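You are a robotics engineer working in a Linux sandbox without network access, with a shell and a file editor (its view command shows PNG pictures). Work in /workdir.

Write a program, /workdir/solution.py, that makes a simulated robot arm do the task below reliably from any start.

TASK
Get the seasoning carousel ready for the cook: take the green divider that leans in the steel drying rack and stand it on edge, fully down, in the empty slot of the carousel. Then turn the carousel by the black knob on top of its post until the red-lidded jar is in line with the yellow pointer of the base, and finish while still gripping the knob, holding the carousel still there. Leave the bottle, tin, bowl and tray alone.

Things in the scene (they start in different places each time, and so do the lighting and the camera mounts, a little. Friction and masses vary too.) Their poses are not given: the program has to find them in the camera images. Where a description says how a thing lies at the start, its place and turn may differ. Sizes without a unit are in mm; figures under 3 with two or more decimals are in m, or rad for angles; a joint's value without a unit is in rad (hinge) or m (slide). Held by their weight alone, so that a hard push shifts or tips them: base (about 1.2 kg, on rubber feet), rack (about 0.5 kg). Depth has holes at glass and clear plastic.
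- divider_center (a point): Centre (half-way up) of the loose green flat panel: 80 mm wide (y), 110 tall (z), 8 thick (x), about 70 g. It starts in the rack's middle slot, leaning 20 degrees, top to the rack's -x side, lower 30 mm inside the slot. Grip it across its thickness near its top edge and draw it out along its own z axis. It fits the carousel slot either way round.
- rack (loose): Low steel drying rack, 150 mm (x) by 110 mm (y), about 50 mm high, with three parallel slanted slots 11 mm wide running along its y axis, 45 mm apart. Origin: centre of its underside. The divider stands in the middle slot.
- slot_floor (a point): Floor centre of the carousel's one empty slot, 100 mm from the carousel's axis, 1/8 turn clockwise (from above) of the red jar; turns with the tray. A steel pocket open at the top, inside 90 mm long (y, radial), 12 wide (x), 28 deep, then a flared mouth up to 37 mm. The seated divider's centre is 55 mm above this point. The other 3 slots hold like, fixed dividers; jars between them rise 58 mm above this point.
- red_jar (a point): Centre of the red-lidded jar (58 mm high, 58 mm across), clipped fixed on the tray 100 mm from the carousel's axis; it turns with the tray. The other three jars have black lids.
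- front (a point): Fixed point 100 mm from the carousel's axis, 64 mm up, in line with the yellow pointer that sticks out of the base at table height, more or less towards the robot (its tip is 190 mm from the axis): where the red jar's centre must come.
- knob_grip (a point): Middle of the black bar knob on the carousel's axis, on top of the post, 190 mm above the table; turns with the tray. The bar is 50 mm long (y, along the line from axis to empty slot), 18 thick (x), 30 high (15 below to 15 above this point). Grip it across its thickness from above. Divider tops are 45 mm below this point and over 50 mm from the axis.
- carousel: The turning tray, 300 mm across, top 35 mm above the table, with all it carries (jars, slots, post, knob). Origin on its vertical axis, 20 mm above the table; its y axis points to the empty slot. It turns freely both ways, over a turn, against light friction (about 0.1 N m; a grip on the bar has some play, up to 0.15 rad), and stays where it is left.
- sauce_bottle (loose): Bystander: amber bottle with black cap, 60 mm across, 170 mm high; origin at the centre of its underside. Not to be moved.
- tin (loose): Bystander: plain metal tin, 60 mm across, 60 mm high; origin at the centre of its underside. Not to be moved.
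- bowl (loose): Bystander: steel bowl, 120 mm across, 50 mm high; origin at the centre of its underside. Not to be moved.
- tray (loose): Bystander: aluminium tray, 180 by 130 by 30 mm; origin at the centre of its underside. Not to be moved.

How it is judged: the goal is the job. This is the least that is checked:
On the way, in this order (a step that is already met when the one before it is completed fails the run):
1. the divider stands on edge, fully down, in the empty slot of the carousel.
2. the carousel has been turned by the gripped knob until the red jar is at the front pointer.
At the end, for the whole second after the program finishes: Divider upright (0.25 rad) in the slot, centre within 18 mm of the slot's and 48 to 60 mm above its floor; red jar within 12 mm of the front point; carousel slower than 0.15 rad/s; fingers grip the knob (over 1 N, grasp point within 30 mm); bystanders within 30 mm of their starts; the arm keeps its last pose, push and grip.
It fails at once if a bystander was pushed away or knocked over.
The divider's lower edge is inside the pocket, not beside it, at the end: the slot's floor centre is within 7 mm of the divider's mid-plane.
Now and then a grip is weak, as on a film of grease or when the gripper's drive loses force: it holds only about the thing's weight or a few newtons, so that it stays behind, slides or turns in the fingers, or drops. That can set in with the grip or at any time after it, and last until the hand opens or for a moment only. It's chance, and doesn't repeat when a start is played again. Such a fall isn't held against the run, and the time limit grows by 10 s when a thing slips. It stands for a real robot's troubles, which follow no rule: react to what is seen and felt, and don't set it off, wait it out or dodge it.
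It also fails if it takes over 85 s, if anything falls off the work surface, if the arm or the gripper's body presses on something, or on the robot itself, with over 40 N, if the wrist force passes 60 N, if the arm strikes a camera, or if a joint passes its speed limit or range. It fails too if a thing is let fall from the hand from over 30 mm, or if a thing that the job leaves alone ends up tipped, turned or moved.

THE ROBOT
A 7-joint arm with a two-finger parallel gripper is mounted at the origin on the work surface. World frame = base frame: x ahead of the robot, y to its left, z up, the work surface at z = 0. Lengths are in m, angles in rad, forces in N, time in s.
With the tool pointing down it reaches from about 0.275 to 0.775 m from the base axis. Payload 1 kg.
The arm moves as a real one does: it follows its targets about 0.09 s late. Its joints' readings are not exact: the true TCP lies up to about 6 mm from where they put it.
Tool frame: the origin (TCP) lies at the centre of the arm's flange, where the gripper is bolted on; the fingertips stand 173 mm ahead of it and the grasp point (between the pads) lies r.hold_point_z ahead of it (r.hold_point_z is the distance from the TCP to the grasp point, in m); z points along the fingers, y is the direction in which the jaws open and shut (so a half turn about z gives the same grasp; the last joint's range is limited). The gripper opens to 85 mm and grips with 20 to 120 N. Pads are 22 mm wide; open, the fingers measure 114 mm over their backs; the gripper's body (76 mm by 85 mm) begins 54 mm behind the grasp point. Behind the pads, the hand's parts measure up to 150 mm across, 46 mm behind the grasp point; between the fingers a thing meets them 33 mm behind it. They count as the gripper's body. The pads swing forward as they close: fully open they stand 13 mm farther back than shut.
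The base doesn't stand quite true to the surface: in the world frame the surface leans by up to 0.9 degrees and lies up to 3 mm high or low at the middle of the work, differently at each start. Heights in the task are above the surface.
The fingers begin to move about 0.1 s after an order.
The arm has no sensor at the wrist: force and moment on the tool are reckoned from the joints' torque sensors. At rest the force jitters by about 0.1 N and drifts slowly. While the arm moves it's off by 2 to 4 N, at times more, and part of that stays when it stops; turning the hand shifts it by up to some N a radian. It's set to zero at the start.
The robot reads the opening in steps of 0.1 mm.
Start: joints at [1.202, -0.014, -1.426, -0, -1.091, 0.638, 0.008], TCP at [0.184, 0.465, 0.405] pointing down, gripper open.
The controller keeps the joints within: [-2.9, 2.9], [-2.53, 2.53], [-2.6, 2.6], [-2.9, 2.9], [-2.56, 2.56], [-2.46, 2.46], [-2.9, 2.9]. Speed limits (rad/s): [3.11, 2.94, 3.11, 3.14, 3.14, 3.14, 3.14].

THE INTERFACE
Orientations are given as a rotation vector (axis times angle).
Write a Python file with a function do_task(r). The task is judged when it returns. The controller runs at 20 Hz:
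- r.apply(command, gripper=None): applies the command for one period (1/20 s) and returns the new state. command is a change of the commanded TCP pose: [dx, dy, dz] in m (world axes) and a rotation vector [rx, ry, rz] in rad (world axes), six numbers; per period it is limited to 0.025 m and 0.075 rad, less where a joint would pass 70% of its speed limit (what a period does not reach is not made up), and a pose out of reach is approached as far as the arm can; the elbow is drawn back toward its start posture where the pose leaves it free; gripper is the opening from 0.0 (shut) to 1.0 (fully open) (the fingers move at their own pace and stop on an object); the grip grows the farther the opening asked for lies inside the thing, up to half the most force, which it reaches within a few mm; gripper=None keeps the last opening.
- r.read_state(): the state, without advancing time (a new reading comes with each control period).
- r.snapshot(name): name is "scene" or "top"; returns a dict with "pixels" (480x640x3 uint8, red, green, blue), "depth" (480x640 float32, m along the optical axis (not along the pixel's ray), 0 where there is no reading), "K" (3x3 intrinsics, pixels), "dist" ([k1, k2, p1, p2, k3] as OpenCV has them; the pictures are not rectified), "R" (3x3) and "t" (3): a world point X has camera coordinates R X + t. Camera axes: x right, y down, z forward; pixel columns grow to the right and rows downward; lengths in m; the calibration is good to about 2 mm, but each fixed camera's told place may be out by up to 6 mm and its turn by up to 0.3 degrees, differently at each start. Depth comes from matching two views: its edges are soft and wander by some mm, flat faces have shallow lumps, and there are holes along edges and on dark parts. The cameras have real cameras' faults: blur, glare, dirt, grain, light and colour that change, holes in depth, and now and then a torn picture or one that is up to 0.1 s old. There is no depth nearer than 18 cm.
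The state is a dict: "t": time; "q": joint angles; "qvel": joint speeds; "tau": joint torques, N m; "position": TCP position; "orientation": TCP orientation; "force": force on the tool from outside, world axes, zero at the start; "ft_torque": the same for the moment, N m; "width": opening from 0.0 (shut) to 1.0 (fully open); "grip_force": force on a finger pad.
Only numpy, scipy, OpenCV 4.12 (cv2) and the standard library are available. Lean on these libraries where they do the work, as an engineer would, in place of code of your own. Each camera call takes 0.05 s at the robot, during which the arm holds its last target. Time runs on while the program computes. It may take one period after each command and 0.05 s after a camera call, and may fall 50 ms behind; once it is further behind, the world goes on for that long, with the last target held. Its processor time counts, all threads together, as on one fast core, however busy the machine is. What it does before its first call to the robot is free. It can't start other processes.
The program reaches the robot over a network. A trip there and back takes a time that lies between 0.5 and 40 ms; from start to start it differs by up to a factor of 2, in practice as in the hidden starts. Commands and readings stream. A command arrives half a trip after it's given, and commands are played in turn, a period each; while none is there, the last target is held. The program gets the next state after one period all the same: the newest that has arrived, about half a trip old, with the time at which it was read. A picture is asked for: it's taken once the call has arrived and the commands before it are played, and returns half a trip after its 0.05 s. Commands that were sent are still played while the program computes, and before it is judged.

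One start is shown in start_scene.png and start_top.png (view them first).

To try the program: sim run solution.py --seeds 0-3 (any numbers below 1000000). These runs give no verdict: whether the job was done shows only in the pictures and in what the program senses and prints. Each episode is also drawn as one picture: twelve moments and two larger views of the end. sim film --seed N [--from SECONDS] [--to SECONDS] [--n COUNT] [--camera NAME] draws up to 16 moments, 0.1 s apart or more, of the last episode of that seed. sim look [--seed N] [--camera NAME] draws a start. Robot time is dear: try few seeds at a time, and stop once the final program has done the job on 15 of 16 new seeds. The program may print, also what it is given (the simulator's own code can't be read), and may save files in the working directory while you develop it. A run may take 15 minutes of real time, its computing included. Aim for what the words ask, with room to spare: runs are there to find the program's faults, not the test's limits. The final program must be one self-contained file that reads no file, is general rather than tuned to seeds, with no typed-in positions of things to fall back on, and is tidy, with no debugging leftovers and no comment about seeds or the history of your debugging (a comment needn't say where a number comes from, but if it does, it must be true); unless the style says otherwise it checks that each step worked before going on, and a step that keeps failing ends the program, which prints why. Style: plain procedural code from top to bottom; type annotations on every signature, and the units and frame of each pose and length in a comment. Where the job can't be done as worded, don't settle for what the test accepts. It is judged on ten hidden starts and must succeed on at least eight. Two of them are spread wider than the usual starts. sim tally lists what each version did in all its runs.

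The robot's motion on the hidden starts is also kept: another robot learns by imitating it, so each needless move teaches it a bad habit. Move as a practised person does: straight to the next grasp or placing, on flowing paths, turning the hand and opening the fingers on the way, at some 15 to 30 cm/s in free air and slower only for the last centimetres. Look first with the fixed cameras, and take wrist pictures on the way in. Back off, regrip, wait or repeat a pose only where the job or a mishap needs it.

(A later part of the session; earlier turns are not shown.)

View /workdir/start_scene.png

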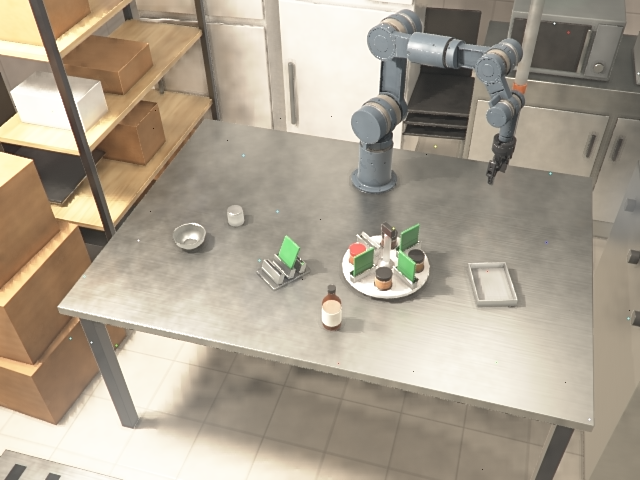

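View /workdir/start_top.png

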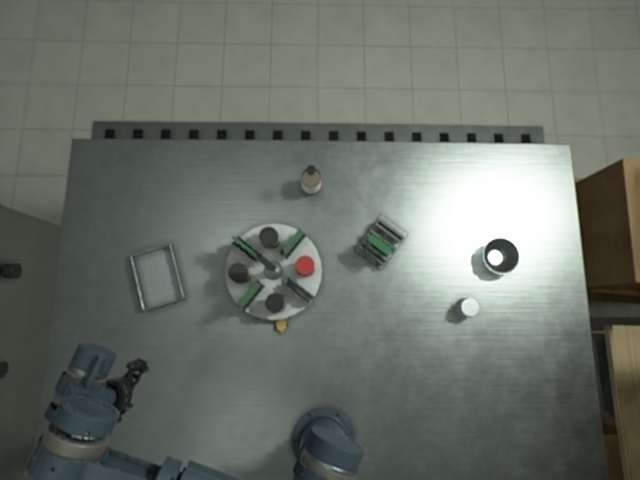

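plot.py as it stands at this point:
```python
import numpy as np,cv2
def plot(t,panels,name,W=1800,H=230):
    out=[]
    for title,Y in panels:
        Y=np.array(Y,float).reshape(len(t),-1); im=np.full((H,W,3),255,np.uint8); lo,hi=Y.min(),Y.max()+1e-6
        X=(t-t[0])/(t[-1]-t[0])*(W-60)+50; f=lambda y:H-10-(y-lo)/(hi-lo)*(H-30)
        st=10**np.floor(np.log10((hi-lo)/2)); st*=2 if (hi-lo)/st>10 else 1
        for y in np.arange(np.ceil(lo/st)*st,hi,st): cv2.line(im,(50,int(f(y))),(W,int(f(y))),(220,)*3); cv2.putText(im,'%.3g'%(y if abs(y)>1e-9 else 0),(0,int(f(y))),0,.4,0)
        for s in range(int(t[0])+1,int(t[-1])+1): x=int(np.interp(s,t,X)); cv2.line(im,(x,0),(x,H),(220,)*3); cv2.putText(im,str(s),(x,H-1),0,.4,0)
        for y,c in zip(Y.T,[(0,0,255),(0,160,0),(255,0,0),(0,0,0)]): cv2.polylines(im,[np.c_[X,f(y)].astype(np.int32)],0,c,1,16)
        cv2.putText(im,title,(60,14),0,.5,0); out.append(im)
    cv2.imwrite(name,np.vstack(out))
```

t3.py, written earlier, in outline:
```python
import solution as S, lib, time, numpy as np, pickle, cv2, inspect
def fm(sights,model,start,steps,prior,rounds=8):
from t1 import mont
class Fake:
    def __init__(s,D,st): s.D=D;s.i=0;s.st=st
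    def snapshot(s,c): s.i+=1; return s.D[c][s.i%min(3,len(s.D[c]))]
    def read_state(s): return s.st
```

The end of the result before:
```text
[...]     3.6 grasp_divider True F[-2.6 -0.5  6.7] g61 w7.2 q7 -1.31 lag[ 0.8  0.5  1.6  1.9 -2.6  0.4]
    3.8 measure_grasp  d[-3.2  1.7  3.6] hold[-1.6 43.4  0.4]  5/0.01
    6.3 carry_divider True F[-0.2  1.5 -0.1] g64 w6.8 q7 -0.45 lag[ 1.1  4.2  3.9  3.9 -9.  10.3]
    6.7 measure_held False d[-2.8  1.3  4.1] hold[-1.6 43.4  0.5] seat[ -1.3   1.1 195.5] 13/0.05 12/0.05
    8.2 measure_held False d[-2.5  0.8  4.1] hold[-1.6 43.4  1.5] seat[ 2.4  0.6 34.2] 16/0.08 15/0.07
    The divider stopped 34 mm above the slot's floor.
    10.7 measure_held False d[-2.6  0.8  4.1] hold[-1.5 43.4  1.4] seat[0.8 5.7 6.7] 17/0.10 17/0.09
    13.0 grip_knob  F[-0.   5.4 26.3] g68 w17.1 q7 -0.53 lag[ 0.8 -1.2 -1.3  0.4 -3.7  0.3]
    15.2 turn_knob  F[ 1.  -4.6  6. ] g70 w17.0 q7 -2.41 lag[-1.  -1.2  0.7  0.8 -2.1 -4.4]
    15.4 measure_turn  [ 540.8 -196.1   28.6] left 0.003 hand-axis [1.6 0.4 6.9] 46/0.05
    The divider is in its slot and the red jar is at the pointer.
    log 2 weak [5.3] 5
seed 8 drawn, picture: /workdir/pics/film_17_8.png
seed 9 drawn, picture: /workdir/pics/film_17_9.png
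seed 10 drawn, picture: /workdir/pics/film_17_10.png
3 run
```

```bash
cd /workdir; cat > pl.py <<'E'
import pickle,numpy as np,sys,cv2
from plot import plot
ims=[]
for i in sys.argv[1:]:
    L=pickle.load(open(f'data/h{i}.pkl','rb'))['log']; g=lambda k:np.array([l[k] for l in L])
    plot(g('t'),[('pos',g('position')),('force',g('force')),('grip',np.c_[g('width')*85,g('grip_force')])],'p.png',H=210); ims.append(cv2.imread('p.png'))
cv2.imwrite('p.png',np.vstack(ims))
E
python3 pl.py 0 1 2
cat > rp.py <<'E'
import t3,pickle,sys,numpy as np,solution as S
def replay(i,names=None):
    H=pickle.load(open(f'data/h{i}.pkl','rb')); out=[]
    for name,n,(off,hold,tg,a) in H['calls']:
        P=H['pics'][n:n+3]
        if len(P)<3 or (names and name not in names): continue
        arm=S.Arm(t3.Fake({'scene':[p[2] for p in P]},P[-1][1]),P[-1][1],tg,off,hold); sc=S.Scene(**a[0]); t3.FITS.clear()
        k=len(t3.DBG); r=getattr(S,name)(arm,sc,*a[1:]); del t3.DBG[k:-1]
        out.append((name,r,arm,sc,list(t3.FITS)))
    return out
if __name__=='__main__':
    for i in sys.argv[1:]:
        for name,r,arm,sc,F in replay(i): print(i,name,r,S.seat_error(arm,sc)*1e3,[(str(f.x*1e3),'%.1f %.2f'%(f.cost,f.misfit)) for f,t in F])
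    t3.mont(t3.DBG,'a.png',2,3)
E
python3 rp.py 0 1 2 >/dev/null
```

View /workdir/p.png

View /workdir/a.png

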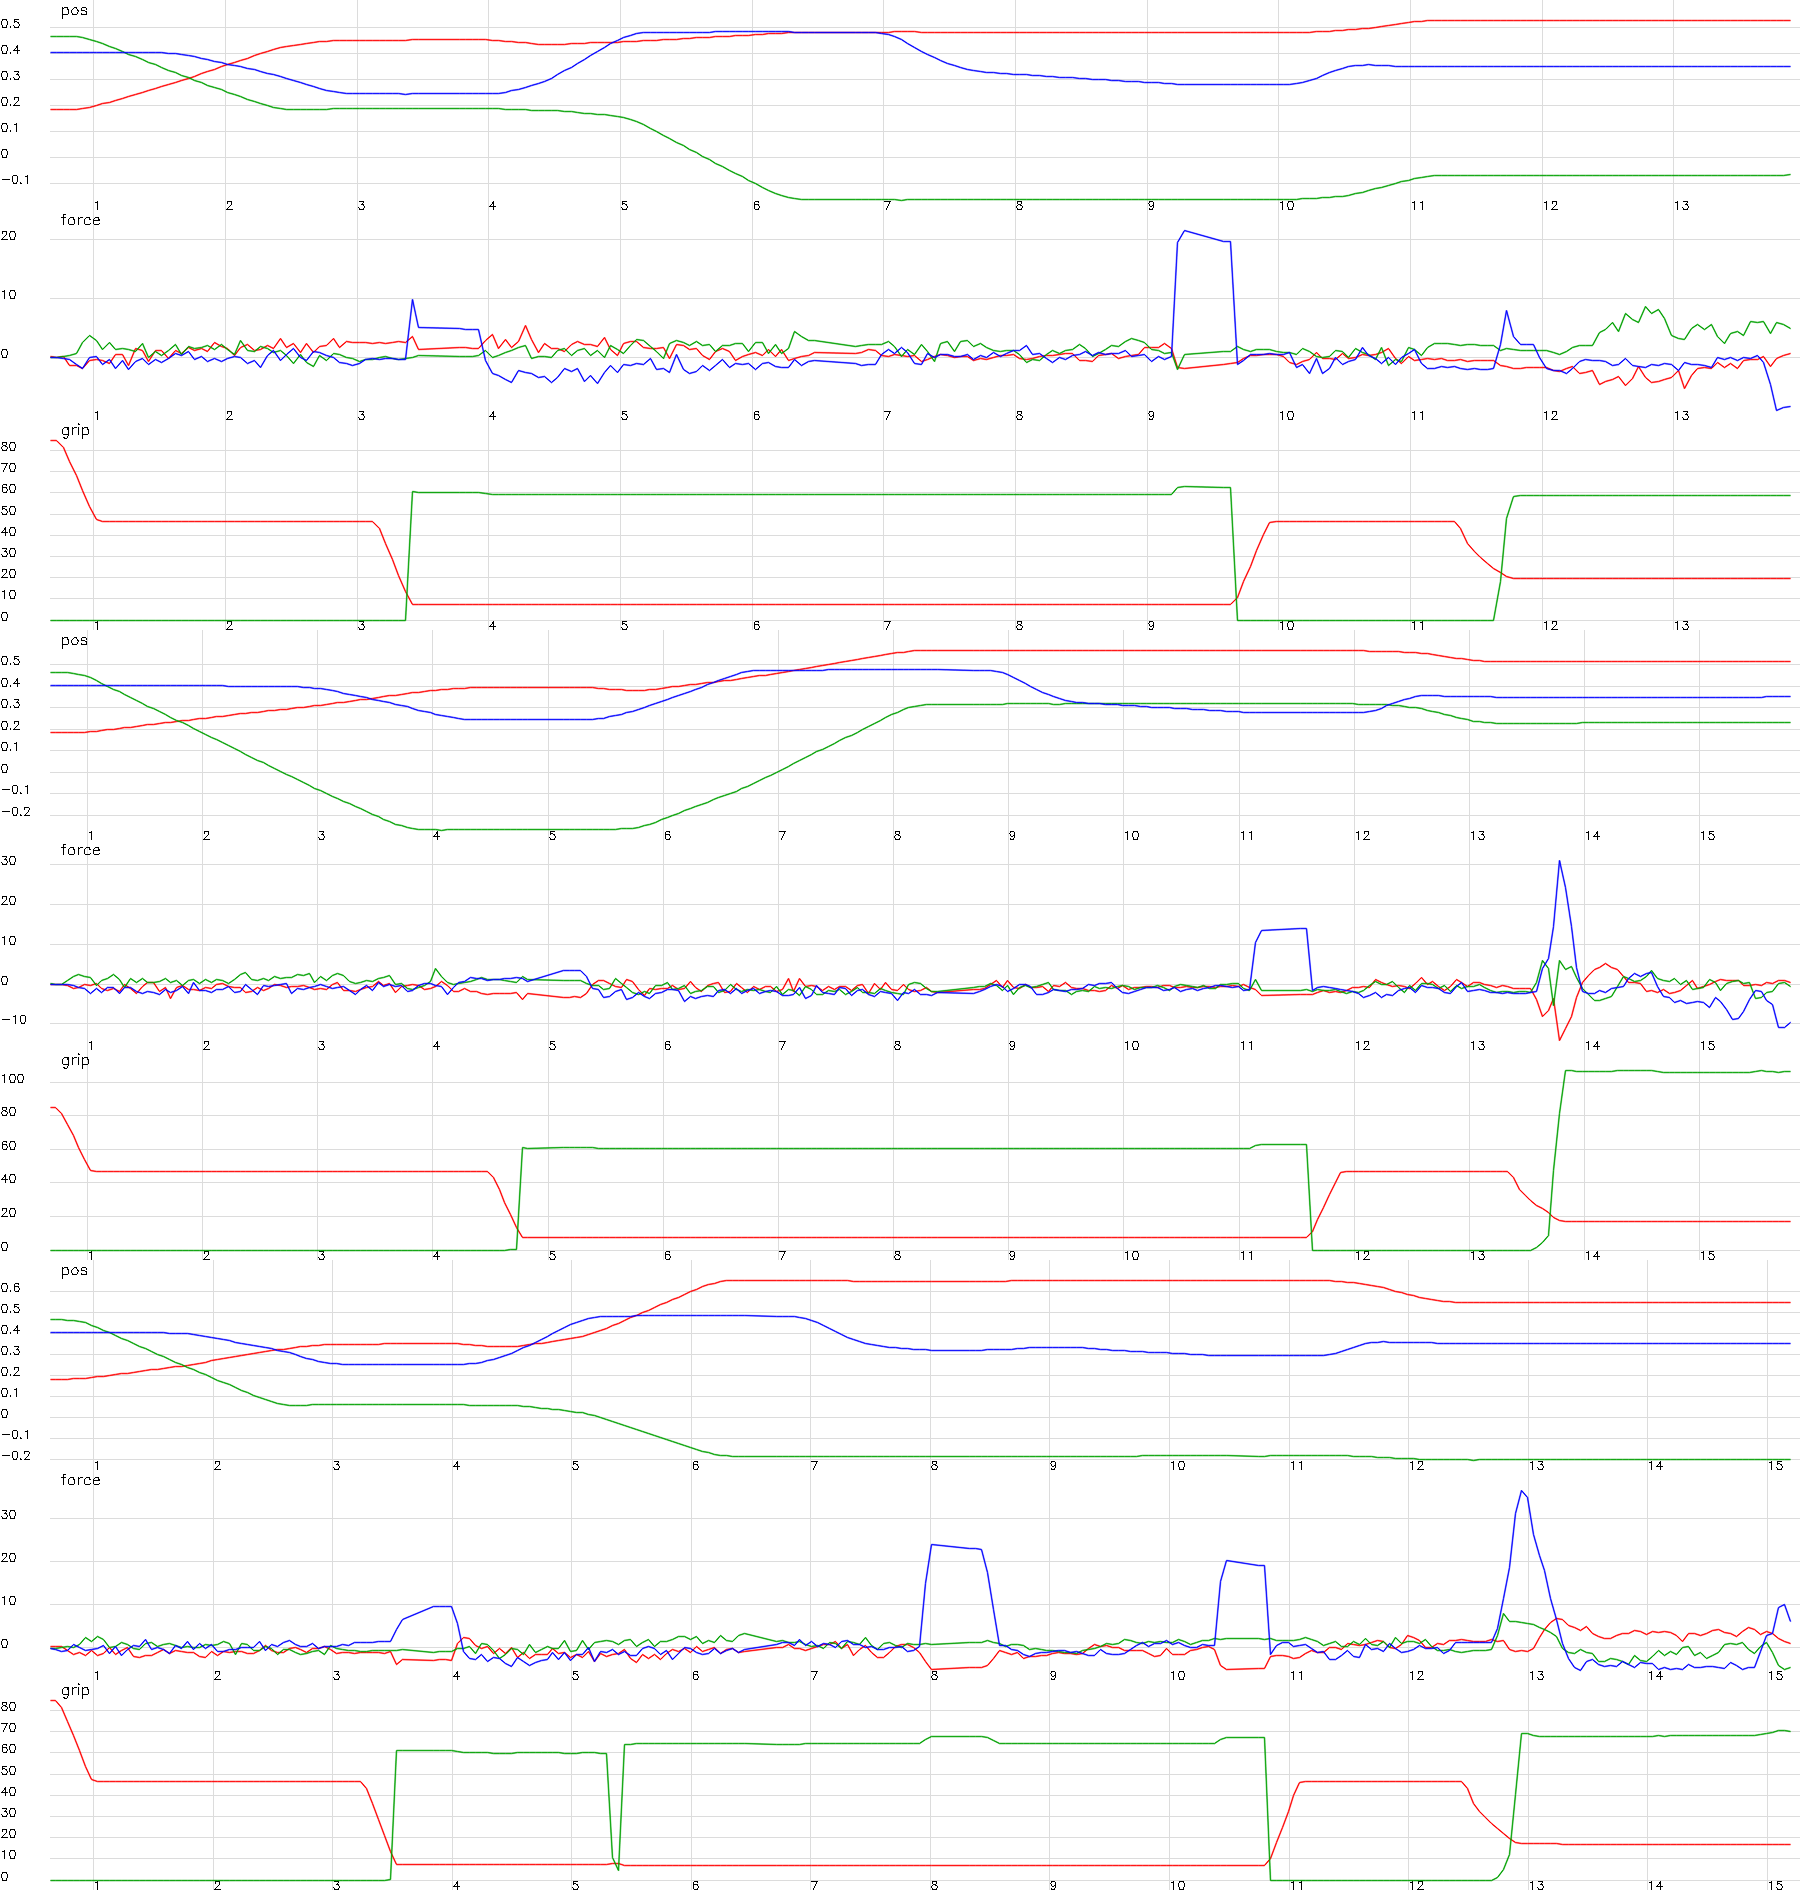

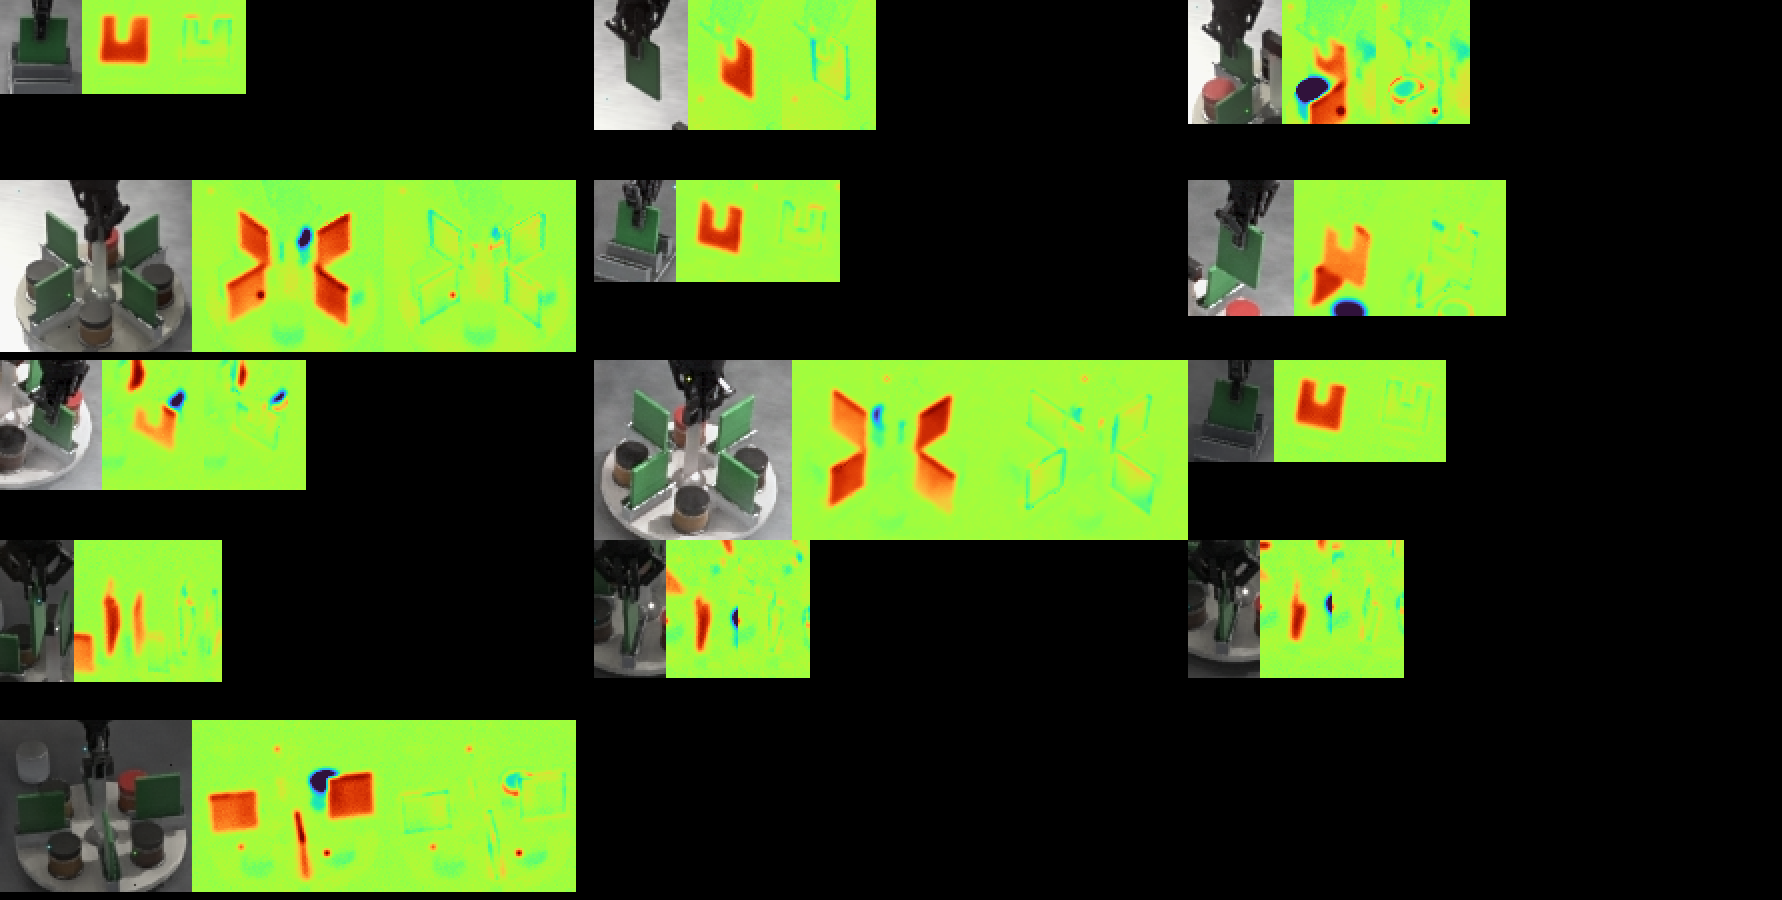

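```bash
cd /workdir; python3 - <<'E'
import pickle,numpy as np,cv2
np.set_printoptions(precision=2,suppress=True,linewidth=200)
for i,a,b,k in((0,9.05,9.8,1),(0,13.4,14,1),(1,13.3,16,1),(2,12.5,13.4,1)):
  print()
  for s in pickle.load(open(f'data/h{i}.pkl','rb'))['log'][::k]:
    if a<s['t']<b: print('%.2f'%s['t'],s['position']*1e3,s['force'],s['ft_torque'],'%.0f %.1f %.2f'%(s['grip_force'],s['width']*85,s['qvel'][6]))
E
```

```text

9.08 [ 479.06 -161.34  285.7 ] [1.74 1.24 0.13] [-0.04  0.08 -0.01] 59 7.3 -0.00
9.13 [ 479.04 -161.34  284.2 ] [ 2.39  0.76 -0.36] [-0.01  0.04  0.02] 59 7.3 0.00
9.18 [ 479.03 -161.34  282.77] [1.49 0.82 0.18] [-0.05  0.09 -0.  ] 59 7.3 0.00
9.23 [ 479.06 -161.39  281.68] [-1.68 -2.08 19.42] [-0.15  0.48  0.02] 63 7.3 -0.00
9.28 [ 479.33 -161.5   281.64] [-1.85  0.6  21.6 ] [ 0.14  0.35 -0.05] 63 7.3 -0.00
9.58 [ 479.46 -161.54  281.66] [-1.11  1.05 19.63] [ 0.26  0.12 -0.08] 63 7.3 -0.00
9.63 [ 479.45 -161.54  281.65] [-1.06  1.03 19.64] [ 0.28  0.13 -0.07] 63 7.3 0.00
9.68 [ 479.33 -161.49  281.29] [-0.76  1.95 -1.12] [ 0.02  0.13 -0.09] 0 10.8 -0.00
9.73 [ 479.36 -161.51  281.35] [-0.13  1.36 -0.49] [-0.01  0.07 -0.08] 0 18.1 -0.00
9.78 [ 479.37 -161.5   281.39] [0.32 1.09 0.49] [-0.02  0.08 -0.06] 0 25.5 -0.00

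13.43 [526.76 -67.78 347.47] [-1.05  4.17 -0.  ] [-0.28  0.16 -0.06] 59 19.5 1.11
13.48 [526.78 -67.73 347.48] [-1.9   4.42 -0.43] [-0.23  0.09  0.01] 59 19.5 1.01
13.53 [526.79 -67.68 347.49] [-0.53  3.78 -0.04] [-0.15  0.04 -0.02] 59 19.5 0.85
13.58 [526.8  -67.64 347.49] [-0.25  6.09 -0.16] [-0.19 -0.01 -0.12] 59 19.5 0.66
13.63 [526.8  -67.58 347.48] [-0.36  5.91  0.37] [-0.17 -0.03 -0.1 ] 59 19.5 0.46
13.68 [526.81 -67.57 347.48] [ 0.22  6.17 -0.84] [-0.38 -0.09 -0.19] 59 19.5 0.28
13.73 [526.8  -67.48 347.53] [-1.57  4.01 -4.57] [-0.69  0.06 -0.07] 59 19.5 0.15
13.78 [526.67 -67.26 347.61] [-0.07  5.98 -8.85] [-0.47 -0.1  -0.15] 59 19.5 0.07
13.83 [526.48 -66.94 347.59] [ 0.44  5.65 -8.4 ] [-0.62 -0.15 -0.17] 59 19.5 0.03
13.88 [526.26 -66.59 347.59] [ 0.76  5.   -8.26] [-0.63 -0.21 -0.16] 59 19.5 0.01

13.33 [516.98 229.72 350.09] [-0.72 -1.83 -2.23] [ 0.13 -0.23  0.13] 0 46.7 -0.00
13.38 [517.02 229.73 350.11] [-1.15 -2.02 -2.42] [ 0.14 -0.25  0.14] 0 43.2 0.00
13.43 [517.05 229.76 350.09] [-1.21 -1.89 -2.34] [ 0.14 -0.24  0.15] 0 36.1 0.00
13.48 [517.08 229.76 350.09] [-1.12 -1.84 -2.45] [ 0.14 -0.27  0.14] 0 32.4 0.00
13.53 [517.04 229.77 350.07] [-1.16 -2.01 -2.24] [ 0.13 -0.26  0.14] 0 29.5 0.00
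13.58 [516.9  229.73 349.9 ] [-3.78  0.35 -1.76] [0.55 0.11 0.11] 1 26.8 -0.00
13.63 [516.62 229.71 349.72] [-8.18  5.89  3.78] [1.54 1.1  0.03] 5 24.5 0.00
13.68 [516.44 229.7  349.68] [-6.66  3.91  6.39] [1.14 0.89 0.06] 9 22.1 -0.00
13.73 [516.72 229.55 349.9 ] [-3.75 -5.48 14.44] [-0.29  0.03  0.33] 48 19.7 -0.00
13.78 [516.45 229.71 350.  ] [-14.08   5.92  31.19] [1.29 1.69 0.08] 81 17.6 -0.00
13.83 [516.36 229.73 350.11] [-11.06   3.64  24.21] [0.97 1.26 0.13] 107 17.1 0.00
13.88 [516.31 229.7  350.16] [-8.05  4.31 14.36] [1.04 0.69 0.09] 107 17.1 0.00
13.93 [516.19 229.79 350.22] [-3.5   1.64  4.08] [ 0.62 -0.22  0.13] 107 17.1 0.01
13.98 [516.1  229.87 350.26] [ 0.43 -1.04 -1.81] [ 0.13 -0.89  0.2 ] 107 17.1 0.01
14.03 [516.06 229.93 350.24] [ 2.14 -2.54 -2.26] [-0.18 -1.22  0.2 ] 107 17.1 0.00
14.08 [516.04 229.97 350.26] [ 3.68 -4.22 -2.29] [-0.49 -1.53  0.17] 107 17.1 0.00
14.13 [516.01 230.01 350.26] [ 4.24 -4.12 -1.64] [-0.48 -1.49  0.07] 107 17.1 -0.22
14.18 [515.97 230.08 350.26] [ 5.12 -3.52 -2.13] [-0.53 -1.56 -0.03] 107 17.1 -0.37
14.23 [515.93 230.11 350.25] [ 4.06 -3.12 -1.24] [-0.44 -1.38 -0.06] 107 17.1 -0.58
14.28 [515.89 230.13 350.26] [ 3.65 -0.57 -0.86] [-0.11 -1.07 -0.13] 107 17.1 -0.78
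14.33 [515.85 230.15 350.25] [ 1.93  1.87 -0.65] [ 0.34 -0.76 -0.17] 107 17.1 -0.95
14.38 [515.77 230.2  350.24] [0.27 1.33 1.49] [ 0.62 -0.56 -0.07] 107 17.1 -1.07
14.43 [515.68 230.28 350.24] [0.32 0.69 2.62] [ 0.62 -0.44  0.01] 107 17.1 -1.13
14.48 [515.57 230.37 350.24] [0.02 0.83 1.97] [ 0.67 -0.48 -0.02] 107 17.1 -1.14
14.53 [515.48 230.44 350.23] [-2.01  2.    2.68] [ 0.67 -0.43 -0.22] 107 17.1 -1.15
14.58 [515.39 230.49 350.25] [-1.62  3.48  2.83] [ 0.71 -0.37 -0.29] 107 17.1 -1.16
14.63 [515.29 230.56 350.26] [-2.15  1.27 -0.66] [ 0.86 -0.47 -0.15] 106 17.1 -1.15
14.68 [515.19 230.61 350.3 ] [-1.26  0.84 -3.02] [ 0.76 -0.5  -0.15] 106 17.1 -1.15
14.73 [515.1  230.68 350.31] [-2.29  0.6  -3.27] [ 0.67 -0.54 -0.28] 106 17.1 -1.15
14.78 [515.04 230.73 350.35] [-2.25  1.43 -4.61] [ 0.65 -0.63 -0.37] 106 17.1 -1.16
14.83 [515.02 230.72 350.37] [-1.55 -0.   -4.14] [ 0.61 -0.54 -0.26] 106 17.1 -1.16
14.88 [515.01 230.72 350.4 ] [-0.41  0.77 -5.02] [ 0.5  -0.58 -0.28] 106 17.1 -1.16
14.93 [515.01 230.72 350.44] [ 0.81 -1.36 -4.77] [ 0.55 -0.48 -0.1 ] 106 17.1 -1.16
14.98 [515.02 230.72 350.49] [-1.04 -1.12 -4.36] [ 0.53 -0.47 -0.27] 106 17.1 -1.16
15.03 [515.02 230.71 350.55] [-0.54 -0.93 -4.62] [ 0.51 -0.44 -0.23] 106 17.1 -1.16
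15.08 [515.01 230.73 350.57] [-0.15  1.25 -5.86] [ 0.55 -0.41 -0.25] 106 17.1 -1.16
15.13 [515.01 230.7  350.6 ] [ 0.58  0.41 -3.45] [ 0.32 -0.33 -0.17] 106 17.1 -1.16
15.18 [515.01 230.72 350.64] [ 1.1  -1.61 -4.46] [ 0.47 -0.41 -0.13] 106 17.1 -1.15
15.23 [515.05 230.74 350.65] [ 0.91  0.06 -6.29] [ 0.7  -0.7  -0.21] 106 17.1 -1.14
15.28 [515.04 230.74 350.66] [ 0.84  0.54 -8.85] [ 0.95 -0.58 -0.24] 106 17.1 -1.15
15.33 [515.06 230.76 350.69] [ 0.85  0.88 -8.76] [ 1.   -0.59 -0.2 ] 106 17.1 -1.11
15.38 [515.06 230.76 350.73] [-0.34  0.14 -6.86] [ 0.81 -0.42 -0.25] 106 17.1 -1.02
15.43 [515.04 230.79 350.74] [-0.25  0.33 -3.8 ] [ 0.42 -0.31 -0.17] 106 17.1 -0.87
15.48 [515.01 230.83 350.76] [-0.18 -3.63 -1.54] [ 0.24 -0.14 -0.14] 107 17.1 -0.68
15.53 [514.98 230.85 350.79] [-0.48 -3.36 -1.76] [ 0.25 -0.13 -0.15] 107 17.1 -0.47
15.58 [514.97 230.89 350.84] [ 0.3  -2.04 -4.12] [ 0.37 -0.07 -0.03] 106 17.1 -0.29
15.63 [514.96 230.94 350.89] [ 0.11 -1.82 -5.15] [ 0.34 -0.07 -0.05] 106 17.1 -0.16
15.68 [514.93 231.14 351.08] [  0.83   0.22 -10.9 ] [ 0.58 -0.1   0.01] 106 17.0 -0.07
15.73 [514.95 231.47 351.24] [  0.99   0.29 -11.04] [ 0.24 -0.2   0.04] 106 17.0 -0.02
15.78 [514.99 231.74 351.33] [ 0.49 -0.66 -9.63] [-0.06 -0.23 -0.03] 107 17.0 -0.01

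12.54 [ 549.94 -201.01  352.74] [ 1.5  -0.57  1.26] [-0.15  0.25  0.27] 0 36.1 0.00
12.59 [ 549.94 -200.98  352.7 ] [ 1.57 -0.55  1.34] [-0.17  0.26  0.27] 0 32.4 -0.00
12.64 [ 549.93 -200.98  352.67] [ 1.59 -0.62  1.22] [-0.14  0.25  0.28] 0 29.5 -0.00
12.69 [ 549.86 -200.96  352.45] [ 1.86 -0.3   1.22] [-0.19  0.29  0.31] 0 26.8 -0.00
12.74 [ 549.73 -200.86  352.19] [1.52 2.88 4.41] [0.36 0.3  0.25] 1 24.4 0.00
12.79 [ 549.61 -200.77  352.14] [ 1.62  8.04 11.38] [1.51 0.39 0.3 ] 5 22.0 -0.00
12.84 [ 549.55 -200.8   352.27] [-0.25  6.15 18.75] [1.27 0.56 0.2 ] 12 19.7 -0.00
12.89 [ 549.52 -200.57  352.31] [-0.77  6.11 31.16] [ 1.13  0.53 -0.06] 40 17.6 -0.01
12.94 [ 549.51 -200.61  352.37] [-0.67  5.98 36.62] [1.12 0.65 0.3 ] 69 17.1 0.00
12.99 [ 549.51 -200.59  352.37] [-0.88  5.68 34.92] [1.03 0.62 0.23] 69 17.1 0.00
13.04 [ 549.48 -200.59  352.41] [-0.02  5.4  26.29] [0.99 0.44 0.22] 68 17.1 0.00
13.09 [ 549.43 -200.56  352.44] [ 2.47  4.79 21.4 ] [ 0.79 -0.02  0.22] 68 17.1 -0.00
13.14 [ 549.41 -200.56  352.48] [ 4.21  4.32 17.85] [ 0.64 -0.33  0.19] 68 17.1 0.00
13.19 [ 549.39 -200.55  352.5 ] [ 5.83  3.58 11.53] [ 0.54 -0.63  0.21] 68 17.1 -0.04
13.24 [ 549.38 -200.52  352.54] [6.84 2.61 6.63] [ 0.25 -0.84 -0.07] 68 17.1 -0.19
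13.29 [ 549.4  -200.46  352.58] [ 6.51 -0.12  1.11] [-0.   -1.03 -0.06] 68 17.0 -0.36
13.34 [ 549.36 -200.42  352.59] [ 5.31 -1.08 -2.46] [-0.13 -0.96 -0.16] 68 17.0 -0.57
13.39 [ 549.26 -200.39  352.61] [ 4.71 -1.2  -4.46] [-0.19 -0.81 -0.11] 68 17.0 -0.77
```

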